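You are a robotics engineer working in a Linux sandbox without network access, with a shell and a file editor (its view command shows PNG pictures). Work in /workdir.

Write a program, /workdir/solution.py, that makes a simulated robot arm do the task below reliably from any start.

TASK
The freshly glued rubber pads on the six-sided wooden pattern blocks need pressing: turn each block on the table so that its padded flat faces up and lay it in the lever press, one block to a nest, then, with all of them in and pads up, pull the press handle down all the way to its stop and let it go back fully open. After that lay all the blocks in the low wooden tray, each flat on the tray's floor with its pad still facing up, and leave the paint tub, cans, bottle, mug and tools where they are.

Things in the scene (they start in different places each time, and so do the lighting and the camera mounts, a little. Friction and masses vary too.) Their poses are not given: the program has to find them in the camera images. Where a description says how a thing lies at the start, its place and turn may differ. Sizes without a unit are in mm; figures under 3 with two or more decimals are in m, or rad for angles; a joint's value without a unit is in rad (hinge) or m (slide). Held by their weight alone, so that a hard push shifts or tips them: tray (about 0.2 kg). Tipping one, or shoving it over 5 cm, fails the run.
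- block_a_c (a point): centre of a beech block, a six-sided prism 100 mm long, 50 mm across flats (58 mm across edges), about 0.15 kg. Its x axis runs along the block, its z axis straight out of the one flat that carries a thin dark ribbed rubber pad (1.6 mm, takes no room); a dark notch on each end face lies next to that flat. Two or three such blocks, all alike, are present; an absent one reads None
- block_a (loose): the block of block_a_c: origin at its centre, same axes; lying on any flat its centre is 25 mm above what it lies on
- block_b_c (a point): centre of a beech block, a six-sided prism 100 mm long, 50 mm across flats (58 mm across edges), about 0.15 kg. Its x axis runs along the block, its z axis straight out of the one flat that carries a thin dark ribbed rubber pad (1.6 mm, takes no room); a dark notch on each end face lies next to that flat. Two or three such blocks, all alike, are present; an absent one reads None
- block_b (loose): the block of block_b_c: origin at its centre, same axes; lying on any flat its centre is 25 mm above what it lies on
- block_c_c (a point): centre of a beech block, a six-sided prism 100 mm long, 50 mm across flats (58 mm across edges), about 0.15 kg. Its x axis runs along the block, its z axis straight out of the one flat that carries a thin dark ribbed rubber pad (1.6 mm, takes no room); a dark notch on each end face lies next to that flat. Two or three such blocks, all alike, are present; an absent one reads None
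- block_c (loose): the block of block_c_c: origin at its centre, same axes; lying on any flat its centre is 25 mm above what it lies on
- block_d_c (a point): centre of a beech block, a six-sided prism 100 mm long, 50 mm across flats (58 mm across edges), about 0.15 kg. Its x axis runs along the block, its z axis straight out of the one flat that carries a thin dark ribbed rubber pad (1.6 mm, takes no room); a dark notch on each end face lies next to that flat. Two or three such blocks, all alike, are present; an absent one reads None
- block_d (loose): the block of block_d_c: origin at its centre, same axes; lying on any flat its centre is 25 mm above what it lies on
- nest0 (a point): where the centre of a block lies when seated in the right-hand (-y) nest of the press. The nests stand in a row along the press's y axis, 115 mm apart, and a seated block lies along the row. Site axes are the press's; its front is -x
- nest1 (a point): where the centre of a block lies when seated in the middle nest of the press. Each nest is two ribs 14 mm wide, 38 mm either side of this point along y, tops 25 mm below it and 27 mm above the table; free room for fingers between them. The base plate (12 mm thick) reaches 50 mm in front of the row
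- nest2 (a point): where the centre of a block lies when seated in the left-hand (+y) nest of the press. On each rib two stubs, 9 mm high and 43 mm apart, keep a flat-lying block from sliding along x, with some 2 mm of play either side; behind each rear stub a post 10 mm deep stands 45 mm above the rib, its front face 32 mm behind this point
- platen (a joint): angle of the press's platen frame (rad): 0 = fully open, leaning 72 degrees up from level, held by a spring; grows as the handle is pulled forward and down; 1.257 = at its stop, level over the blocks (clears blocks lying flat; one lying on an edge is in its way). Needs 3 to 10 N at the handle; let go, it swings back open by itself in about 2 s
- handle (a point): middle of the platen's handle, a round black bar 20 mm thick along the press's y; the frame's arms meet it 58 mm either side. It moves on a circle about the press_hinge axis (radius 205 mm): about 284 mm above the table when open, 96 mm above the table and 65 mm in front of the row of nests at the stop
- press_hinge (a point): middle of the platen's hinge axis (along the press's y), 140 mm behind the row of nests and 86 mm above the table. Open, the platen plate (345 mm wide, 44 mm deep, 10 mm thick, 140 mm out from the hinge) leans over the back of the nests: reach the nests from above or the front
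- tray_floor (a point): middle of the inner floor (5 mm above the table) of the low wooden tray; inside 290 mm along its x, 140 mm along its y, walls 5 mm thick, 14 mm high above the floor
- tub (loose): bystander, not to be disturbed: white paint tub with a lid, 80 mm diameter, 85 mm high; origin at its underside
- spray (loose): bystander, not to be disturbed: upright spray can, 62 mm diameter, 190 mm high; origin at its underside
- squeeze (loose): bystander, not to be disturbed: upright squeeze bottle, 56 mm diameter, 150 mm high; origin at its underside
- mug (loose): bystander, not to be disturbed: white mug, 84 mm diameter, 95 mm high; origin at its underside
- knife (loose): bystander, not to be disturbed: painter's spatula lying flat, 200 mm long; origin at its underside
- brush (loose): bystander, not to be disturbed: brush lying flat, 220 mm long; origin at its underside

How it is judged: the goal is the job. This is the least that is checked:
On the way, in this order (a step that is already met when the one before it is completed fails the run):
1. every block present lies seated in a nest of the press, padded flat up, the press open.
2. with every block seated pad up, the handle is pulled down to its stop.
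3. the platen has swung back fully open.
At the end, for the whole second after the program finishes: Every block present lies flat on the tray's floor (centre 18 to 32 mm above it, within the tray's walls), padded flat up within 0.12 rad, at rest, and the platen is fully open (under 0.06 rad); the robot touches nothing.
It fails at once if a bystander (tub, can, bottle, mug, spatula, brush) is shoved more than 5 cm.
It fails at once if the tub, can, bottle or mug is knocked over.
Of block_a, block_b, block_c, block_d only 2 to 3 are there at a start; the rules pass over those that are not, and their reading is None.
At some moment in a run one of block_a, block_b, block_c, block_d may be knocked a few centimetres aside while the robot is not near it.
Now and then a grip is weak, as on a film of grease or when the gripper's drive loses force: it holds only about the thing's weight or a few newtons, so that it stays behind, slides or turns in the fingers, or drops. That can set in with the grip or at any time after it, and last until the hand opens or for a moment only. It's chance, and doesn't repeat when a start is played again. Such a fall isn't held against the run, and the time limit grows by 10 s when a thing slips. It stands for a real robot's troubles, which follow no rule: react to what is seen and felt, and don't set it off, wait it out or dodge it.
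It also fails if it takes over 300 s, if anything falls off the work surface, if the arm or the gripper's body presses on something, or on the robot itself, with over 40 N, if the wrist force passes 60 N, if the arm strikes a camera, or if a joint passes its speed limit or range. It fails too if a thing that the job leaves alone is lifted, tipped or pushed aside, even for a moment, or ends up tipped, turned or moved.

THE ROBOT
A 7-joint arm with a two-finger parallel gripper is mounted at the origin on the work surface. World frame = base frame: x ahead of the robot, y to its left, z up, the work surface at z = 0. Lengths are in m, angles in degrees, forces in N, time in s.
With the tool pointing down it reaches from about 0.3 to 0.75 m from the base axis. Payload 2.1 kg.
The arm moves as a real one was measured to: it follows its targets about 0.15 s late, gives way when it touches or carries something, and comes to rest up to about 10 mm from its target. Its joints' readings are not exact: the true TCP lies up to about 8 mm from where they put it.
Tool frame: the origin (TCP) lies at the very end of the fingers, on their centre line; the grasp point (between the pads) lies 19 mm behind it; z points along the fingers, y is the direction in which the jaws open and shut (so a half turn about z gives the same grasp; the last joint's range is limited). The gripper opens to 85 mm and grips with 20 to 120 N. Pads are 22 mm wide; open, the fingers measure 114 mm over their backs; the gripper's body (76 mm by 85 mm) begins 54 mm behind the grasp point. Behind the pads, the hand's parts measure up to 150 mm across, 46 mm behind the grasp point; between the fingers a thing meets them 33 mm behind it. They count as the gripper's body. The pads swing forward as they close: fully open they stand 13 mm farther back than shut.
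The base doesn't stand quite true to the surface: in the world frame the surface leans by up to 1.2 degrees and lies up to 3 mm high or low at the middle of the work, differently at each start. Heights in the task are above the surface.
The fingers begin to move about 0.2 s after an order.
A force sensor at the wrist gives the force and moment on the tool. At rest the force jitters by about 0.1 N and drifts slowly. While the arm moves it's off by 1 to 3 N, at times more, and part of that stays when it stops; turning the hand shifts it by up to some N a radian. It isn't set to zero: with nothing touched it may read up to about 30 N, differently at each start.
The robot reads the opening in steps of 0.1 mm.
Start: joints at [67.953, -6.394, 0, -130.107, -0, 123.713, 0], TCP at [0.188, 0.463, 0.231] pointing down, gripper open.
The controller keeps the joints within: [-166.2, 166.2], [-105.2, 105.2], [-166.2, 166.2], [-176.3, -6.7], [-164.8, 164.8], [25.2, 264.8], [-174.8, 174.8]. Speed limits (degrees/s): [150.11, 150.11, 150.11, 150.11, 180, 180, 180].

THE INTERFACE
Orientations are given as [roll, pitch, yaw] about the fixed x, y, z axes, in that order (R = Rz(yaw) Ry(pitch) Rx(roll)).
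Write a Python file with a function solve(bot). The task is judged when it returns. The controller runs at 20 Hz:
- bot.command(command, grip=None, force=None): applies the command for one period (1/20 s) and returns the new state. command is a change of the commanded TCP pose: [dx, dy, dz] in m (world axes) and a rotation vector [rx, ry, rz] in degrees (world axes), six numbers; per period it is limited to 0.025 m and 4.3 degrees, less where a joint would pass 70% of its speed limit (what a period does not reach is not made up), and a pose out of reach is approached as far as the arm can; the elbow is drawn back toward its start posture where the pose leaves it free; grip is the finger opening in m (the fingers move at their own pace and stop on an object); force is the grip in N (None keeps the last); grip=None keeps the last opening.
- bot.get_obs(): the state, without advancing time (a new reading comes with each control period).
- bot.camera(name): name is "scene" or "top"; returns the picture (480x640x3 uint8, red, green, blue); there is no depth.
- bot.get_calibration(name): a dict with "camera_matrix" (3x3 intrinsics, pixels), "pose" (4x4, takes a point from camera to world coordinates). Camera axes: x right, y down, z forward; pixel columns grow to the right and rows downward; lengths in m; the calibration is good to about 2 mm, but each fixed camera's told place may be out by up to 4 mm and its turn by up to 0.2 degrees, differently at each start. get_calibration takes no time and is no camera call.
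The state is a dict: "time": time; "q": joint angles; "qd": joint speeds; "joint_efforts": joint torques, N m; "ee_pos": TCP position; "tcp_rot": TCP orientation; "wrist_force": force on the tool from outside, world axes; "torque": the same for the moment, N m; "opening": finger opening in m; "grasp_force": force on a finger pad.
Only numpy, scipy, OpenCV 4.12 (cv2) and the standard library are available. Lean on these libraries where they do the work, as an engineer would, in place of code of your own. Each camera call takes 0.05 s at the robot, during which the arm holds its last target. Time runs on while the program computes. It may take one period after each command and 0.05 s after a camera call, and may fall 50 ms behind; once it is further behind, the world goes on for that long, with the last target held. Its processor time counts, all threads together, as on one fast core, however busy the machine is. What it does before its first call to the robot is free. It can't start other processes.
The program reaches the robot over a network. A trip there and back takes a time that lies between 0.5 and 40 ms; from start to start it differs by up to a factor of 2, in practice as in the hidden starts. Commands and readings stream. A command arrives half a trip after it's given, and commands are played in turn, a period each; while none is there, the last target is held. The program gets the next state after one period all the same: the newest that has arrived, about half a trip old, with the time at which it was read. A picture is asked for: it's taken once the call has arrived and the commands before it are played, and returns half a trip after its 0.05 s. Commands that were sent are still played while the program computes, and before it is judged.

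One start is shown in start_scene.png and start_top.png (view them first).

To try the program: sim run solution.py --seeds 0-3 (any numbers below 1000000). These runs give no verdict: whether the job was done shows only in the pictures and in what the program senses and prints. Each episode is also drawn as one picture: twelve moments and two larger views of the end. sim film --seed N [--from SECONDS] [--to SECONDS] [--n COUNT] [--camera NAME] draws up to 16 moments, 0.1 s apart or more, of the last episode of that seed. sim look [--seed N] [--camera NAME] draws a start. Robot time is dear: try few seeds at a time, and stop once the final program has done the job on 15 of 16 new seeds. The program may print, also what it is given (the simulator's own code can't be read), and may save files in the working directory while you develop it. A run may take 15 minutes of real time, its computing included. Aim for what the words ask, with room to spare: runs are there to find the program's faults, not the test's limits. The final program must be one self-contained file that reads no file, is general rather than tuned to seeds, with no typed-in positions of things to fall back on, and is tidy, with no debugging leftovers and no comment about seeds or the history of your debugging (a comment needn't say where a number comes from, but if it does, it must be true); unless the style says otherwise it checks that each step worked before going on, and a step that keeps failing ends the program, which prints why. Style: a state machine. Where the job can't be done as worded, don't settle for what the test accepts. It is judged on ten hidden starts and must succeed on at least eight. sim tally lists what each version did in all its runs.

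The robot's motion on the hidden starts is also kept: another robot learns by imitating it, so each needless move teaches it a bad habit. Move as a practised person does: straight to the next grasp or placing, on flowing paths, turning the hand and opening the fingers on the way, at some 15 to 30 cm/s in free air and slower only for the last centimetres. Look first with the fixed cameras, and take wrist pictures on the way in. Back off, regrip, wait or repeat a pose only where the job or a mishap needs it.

View /workdir/start_scene.png

View /workdir/start_top.png

```bash
cd /workdir; ls -la; sim --help; sim run --help; sim look --help; sim film --help; nproc; python3 -c "import cv2,scipy,numpy;print(cv2.__version__,scipy.__version__,numpy.__version__)"
```

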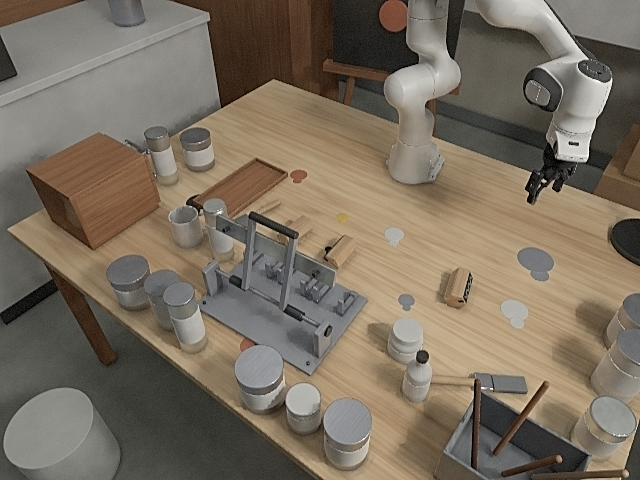

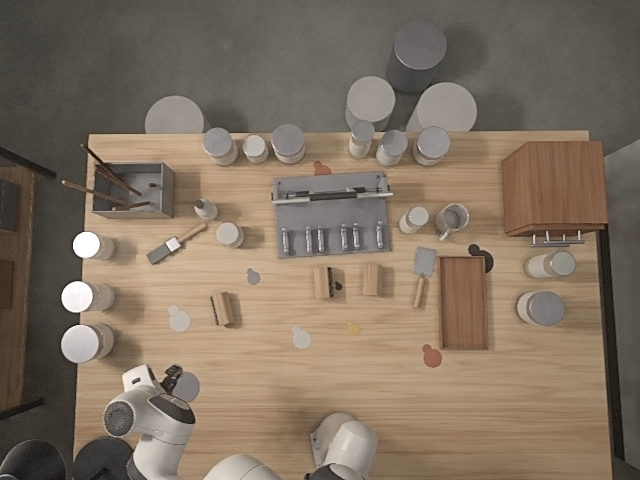

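```text
total 892
drwxr-xr-x  3 agent agent   4096 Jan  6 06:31 .
drwxr-xr-x 23 root  root    4096 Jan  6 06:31 ..
drwxr-xr-x  2 agent agent   4096 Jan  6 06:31 pics
-rw-r--r--  1 agent agent 484634 Jan  1  1970 start_scene.png
-rw-r--r--  1 agent agent 409856 Jan  1  1970 start_top.png
usage: sim [-h] {run,look,film,tally} ...

positional arguments:
  {run,look,film,tally}

options:
  -h, --help            show this help message and exit
usage: sim run [-h] [--seeds SEEDS] [--film] program

positional arguments:
  program

options:
  -h, --help     show this help message and exit
  --seeds SEEDS
  --film
usage: sim look [-h] [--seed SEED] [--camera CAMERA]

options:
  -h, --help       show this help message and exit
  --seed SEED
  --camera CAMERA
usage: sim film [-h] [--seed SEED] [--from START] [--to STOP] [--n N]
                [--camera CAMERA]

options:
  -h, --help       show this help message and exit
  --seed SEED
  --from START
  --to STOP
  --n N
  --camera CAMERA
4
4.12.0 1.16.1 2.3.5
```

```bash
cd /workdir; mkdir -p data; cat > grab.py <<'E'
import numpy as np, pickle, os, time
def solve(bot):
    d={}
    for n in ("scene","top"):
        d[n]=[bot.camera(n) for _ in range(3)]; d[n+"_cal"]=bot.get_calibration(n)
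    d['obs']=bot.get_obs()
    k=int(abs(d['top_cal']['pose'][0][3])*1e9)%1000000
    print(k, d['obs'], d['top_cal'], d['scene_cal'])
    pickle.dump(d,open(f"/workdir/data/s_{k}.pkl","wb"))
E
time sim run grab.py --seeds 0-1; ls data pics
```

```text
seed 0: ran (1.61 s)
  peaks (forces smoothed over 0.04 s; joint_speed as a share of its limit): {'wrist_N': 0.04, 'joint_speed': 0.0}
  printed:
    341808 {'time': 0.3083, 'q': array([ 6.79553227e+01, -6.43699991e+00, -1.07929900e-04, -1.30161180e+02,
            9.97716146e-04,  1.23707930e+02, -2.14272742e-04]), 'qd': array([-0.08696354, -0.05313758,  0.04626386,  0.06717676,  0.02015723,
           -0.05174068,  0.03844606]), 'joint_efforts': array([ -0.13734031, -26.95230035,  -0.22801274,  22.83720891,
             0.64109334,   2.36832933,  -0.05610058]), 'ee_pos': array([0.18753404, 0.4631291 , 0.23125386]), 'tcp_rot': array([-1.79999158e+02,  1.62504637e-02,  6.79548760e+01]), 'wrist_force': array([  3.79374346,   7.26368199, -12.29844718]), 'torque': array([ 0.17294035, -0.23328779, -0.07902275]), 'grasp_force': 0.0, 'opening': 0.085386} {'camera_matrix': array([[474.72694759,   0.        , 313.98134583],
           [  0.        , 474.72694759, 246.6815006 ],
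           [  0.        ,   0.        ,   1.        ]]), 'pose': array([[-0.00591778, -0.99313053,  0.11686199,  0.43934181],
           [-0.99993608,  0.00700283,  0.00887646,  0.03511954],
           [-0.00963385, -0.11680199, -0.9931085 ,  1.55650749],
           [ 0.        ,  0.        ,  0.        ,  1.        ]])} {'camera_matrix': array([[496.37251533,   0.        , 321.46083948],
           [  0.        , 496.37251533, 234.81630093],
           [  0.        ,   0.        ,   1.        ]]), 'pose': array([[-0.63328241,  0.53879813, -0.55556274,  1.29454129],
           [ 0.77376384,  0.45525398, -0.44049215,  0.62418371],
           [ 0.0155858 , -0.70883029, -0.70520685,  1.06894142],
           [ 0.        ,  0.        ,  0.        ,  1.        ]])}
seed 1: ran (1.61 s)
  peaks (forces smoothed over 0.04 s; joint_speed as a share of its limit): {'wrist_N': 0.03, 'joint_speed': 0.0}
  printed:
    912113 {'time': 0.3083, 'q': array([ 6.79507995e+01, -6.43739613e+00,  3.49350239e-05, -1.30158796e+02,
            2.27718281e-04,  1.23706553e+02, -9.93078981e-04]), 'qd': array([ 0.03439991,  0.02476405, -0.02287208, -0.00267647, -0.08119325,
            0.01235898, -0.0326354 ]), 'joint_efforts': array([-4.00875606e-01, -2.65019176e+01, -5.34808651e-01,  2.29791163e+01,
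            6.74922255e-01,  2.42714647e+00, -2.46913147e-02]), 'ee_pos': array([0.18757615, 0.46312461, 0.23127405]), 'tcp_rot': array([-1.79999814e+02,  1.48474229e-02,  6.79517010e+01]), 'wrist_force': array([ 1.11721126, -6.85385089, -3.20651503]), 'torque': array([-0.07129883,  0.03393789, -0.08721039]), 'grasp_force': 0.0, 'opening': 0.085386} {'camera_matrix': array([[474.72694759,   0.        , 313.98134583],
           [  0.        , 474.72694759, 246.6815006 ],
           [  0.        ,   0.        ,   1.        ]]), 'pose': array([[-2.01490457e-02, -9.93946339e-01,  1.08003204e-01,
             4.49912114e-01],
           [-9.99796230e-01,  2.01640836e-02, -9.52960831e-04,
             6.39948260e-02],
           [-1.23059370e-03, -1.08000397e-01, -9.94150089e-01,
             1.57909324e+00],
           [ 0.00000000e+00,  0.00000000e+00,  0.00000000e+00,
             1.00000000e+00]])} {'camera_matrix': array([[496.37251533,   0.        , 321.46083948],
           [  0.        , 496.37251533, 234.81630093],
           [  0.        ,   0.        ,   1.        ]]), 'pose': array([[-0.61095894,  0.53535669, -0.58320013,  1.31293447],
           [ 0.79151397,  0.42733888, -0.4369063 ,  0.61516517],
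           [ 0.01532338, -0.72854286, -0.68482881,  1.01120888],
           [ 0.        ,  0.        ,  0.        ,  1.        ]])}
2 run
data:
s_341808.pkl
s_912113.pkl

pics:

real	0m5.383s
user	0m0.027s
sys	0m0.009s
```

```bash
cd /workdir; rm data/*; sim run grab.py --seeds 0-23 > grab.log; python3 - <<'E'
import re,os
t=open('grab.log').read()
for s,k in re.findall(r"seed (\d+): ran.*?printed:\s+(\d+) ",t,re.S):
    os.rename(f"data/s_{k}.pkl",f"data/seed{s}.pkl")
import pickle,cv2,numpy as np
for cam,box in (("top",(110,390,120,540)),("scene",(130,410,120,540))):
  for g in range(2):
    ims=[]
    for s in range(g*12,g*12+12):
        d=pickle.load(open(f"data/seed{s}.pkl","rb"))
        im=d[cam][0][box[0]:box[1],box[2]:box[3],::-1].copy()
        im=cv2.resize(im,None,fx=1.4,fy=1.4,interpolation=cv2.INTER_CUBIC)
        cv2.putText(im,str(s),(5,20),0,.7,(0,255,0),2);ims.append(im)
    cv2.imwrite(f"m_{cam}{g}.png",np.vstack([np.hstack(ims[i*3:i*3+3]) for i in range(4)]))
E
ls data pics
```

View /workdir/m_top0.png

View /workdir/m_scene0.png

View /workdir/m_top1.png

```text
data:
seed0.pkl
seed1.pkl
seed10.pkl
seed11.pkl
seed12.pkl
seed13.pkl
seed14.pkl
seed15.pkl
seed16.pkl
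seed17.pkl
seed18.pkl
seed19.pkl
seed2.pkl
seed20.pkl
seed21.pkl
seed22.pkl
seed23.pkl
seed3.pkl
seed4.pkl
seed5.pkl
seed6.pkl
seed7.pkl
seed8.pkl
seed9.pkl

pics:
```

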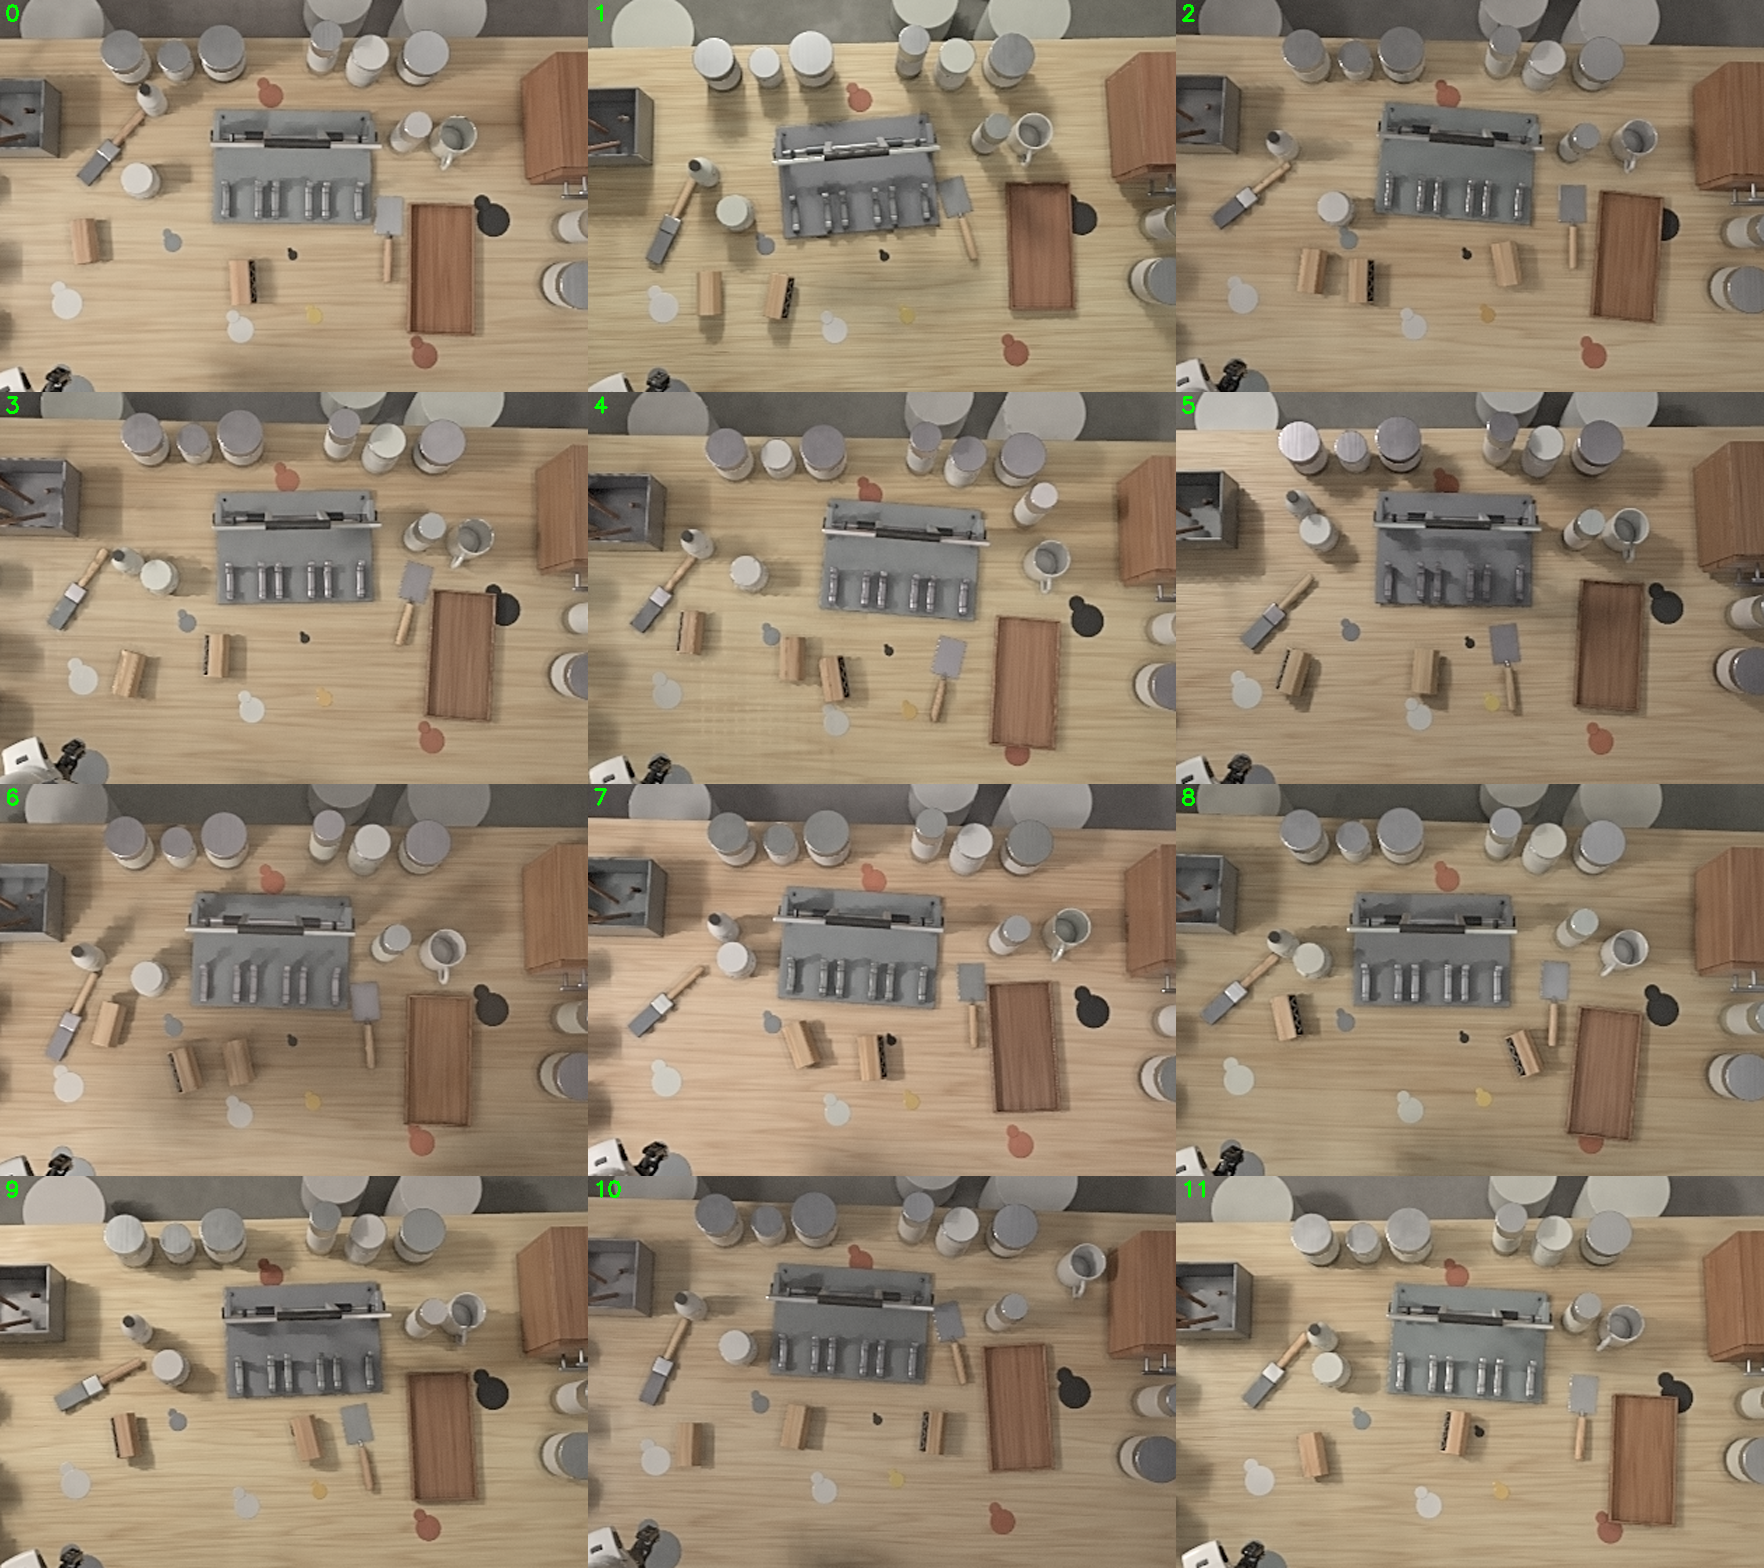

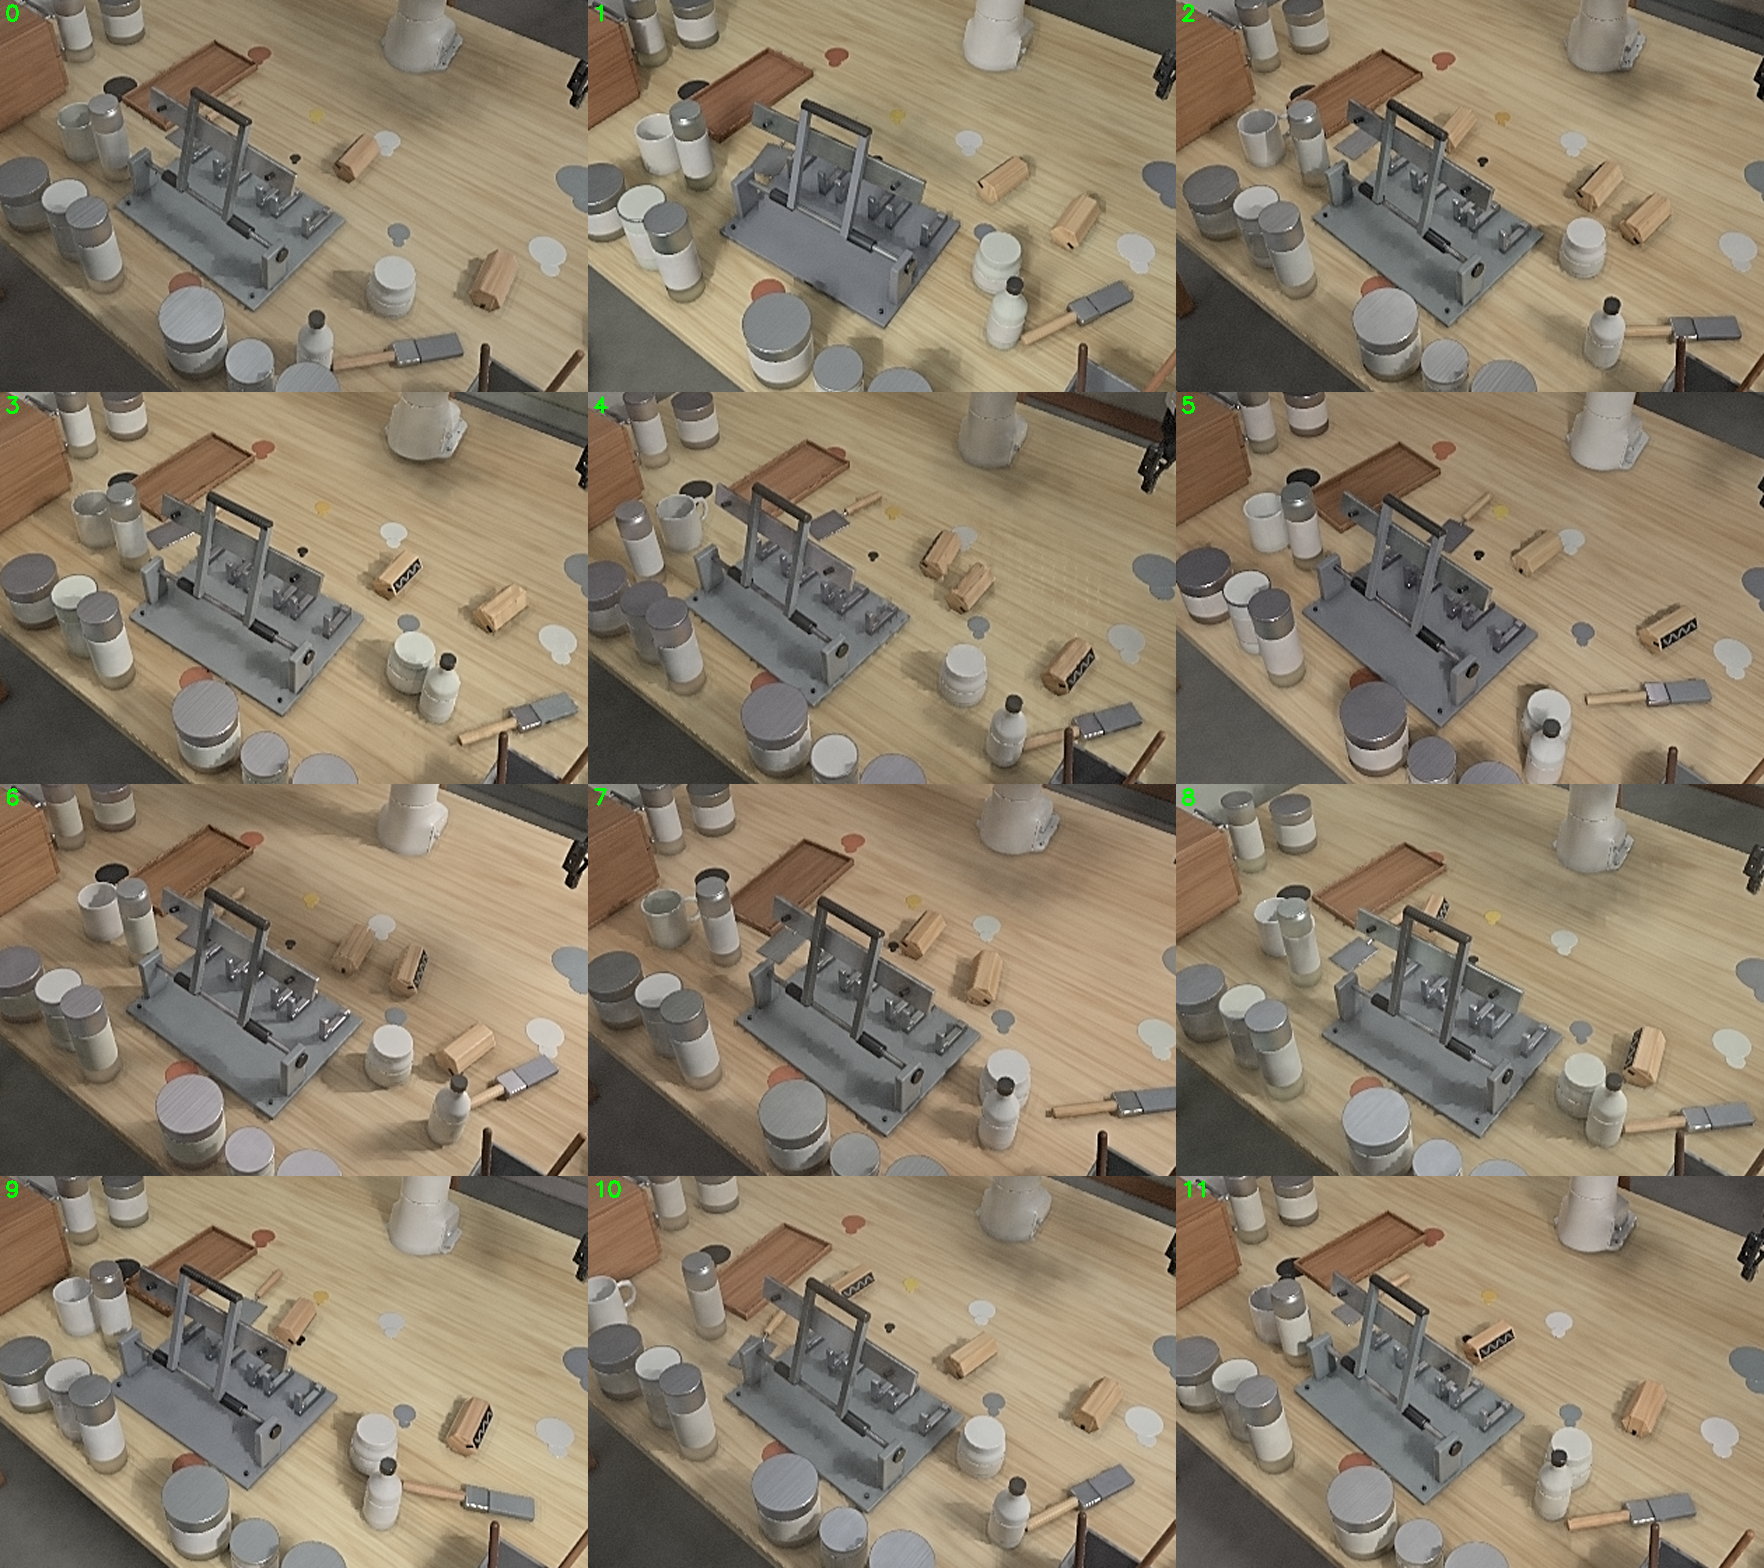

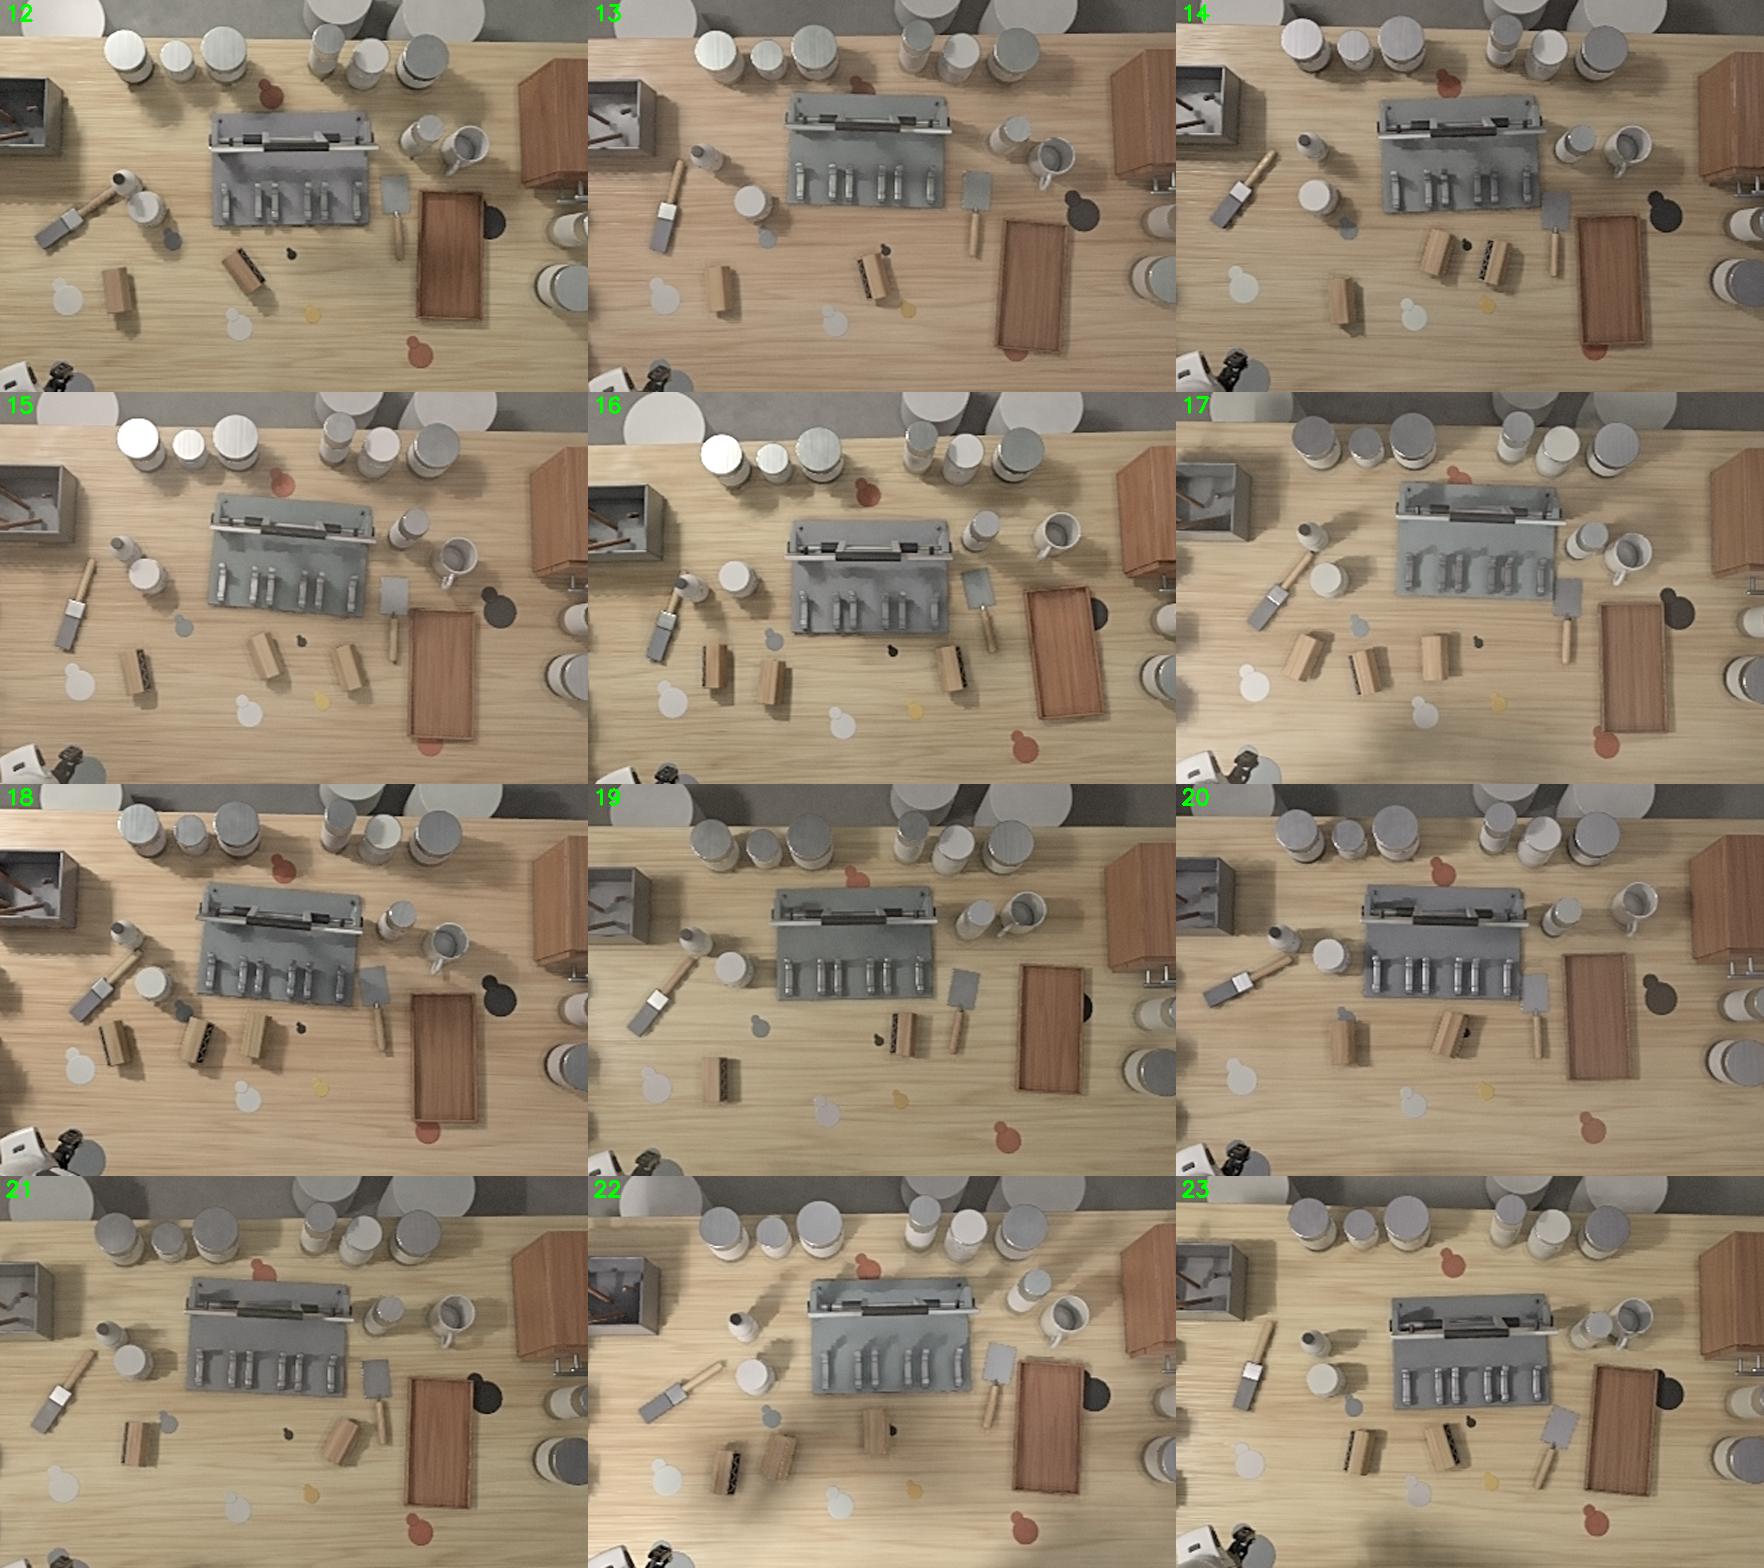

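```bash
cd /workdir; cat > u.py <<'E'
import pickle,cv2,numpy as np
def load(s): return pickle.load(open(f"data/seed{s}.pkl","rb"))
def proj(cal,P):
    T=np.array(cal['pose']);K=np.array(cal['camera_matrix'])
    c=(np.asarray(P)-T[:3,3])@T[:3,:3]; return (c@K.T)[...,:2]/c[...,2:]
def back(cal,uv,z):
    T=np.array(cal['pose']);K=np.array(cal['camera_matrix'])
    d=T[:3,:3]@np.linalg.solve(K,[uv[0],uv[1],1]);return T[:3,3]+d*(z-T[2,3])/d[2]
E
python3 - <<'E'
from u import *
d=load(4)
a=np.array(d['top'],float);print(a.std(0).mean(), np.array(d['scene'],float).std(0).mean())
t=cv2.resize(d['top'][0][170:380,170:480,::-1],None,fx=5.5,fy=5.5,interpolation=cv2.INTER_CUBIC);cv2.imwrite('a.png',t)
t=cv2.resize(d['scene'][0][150:370,180:500,::-1],None,fx=5.5,fy=5.5,interpolation=cv2.INTER_CUBIC);cv2.imwrite('b.png',t)
E
```

View /workdir/a.png

View /workdir/b.png

```text
1.3856057959362134 1.7707585819445042
```

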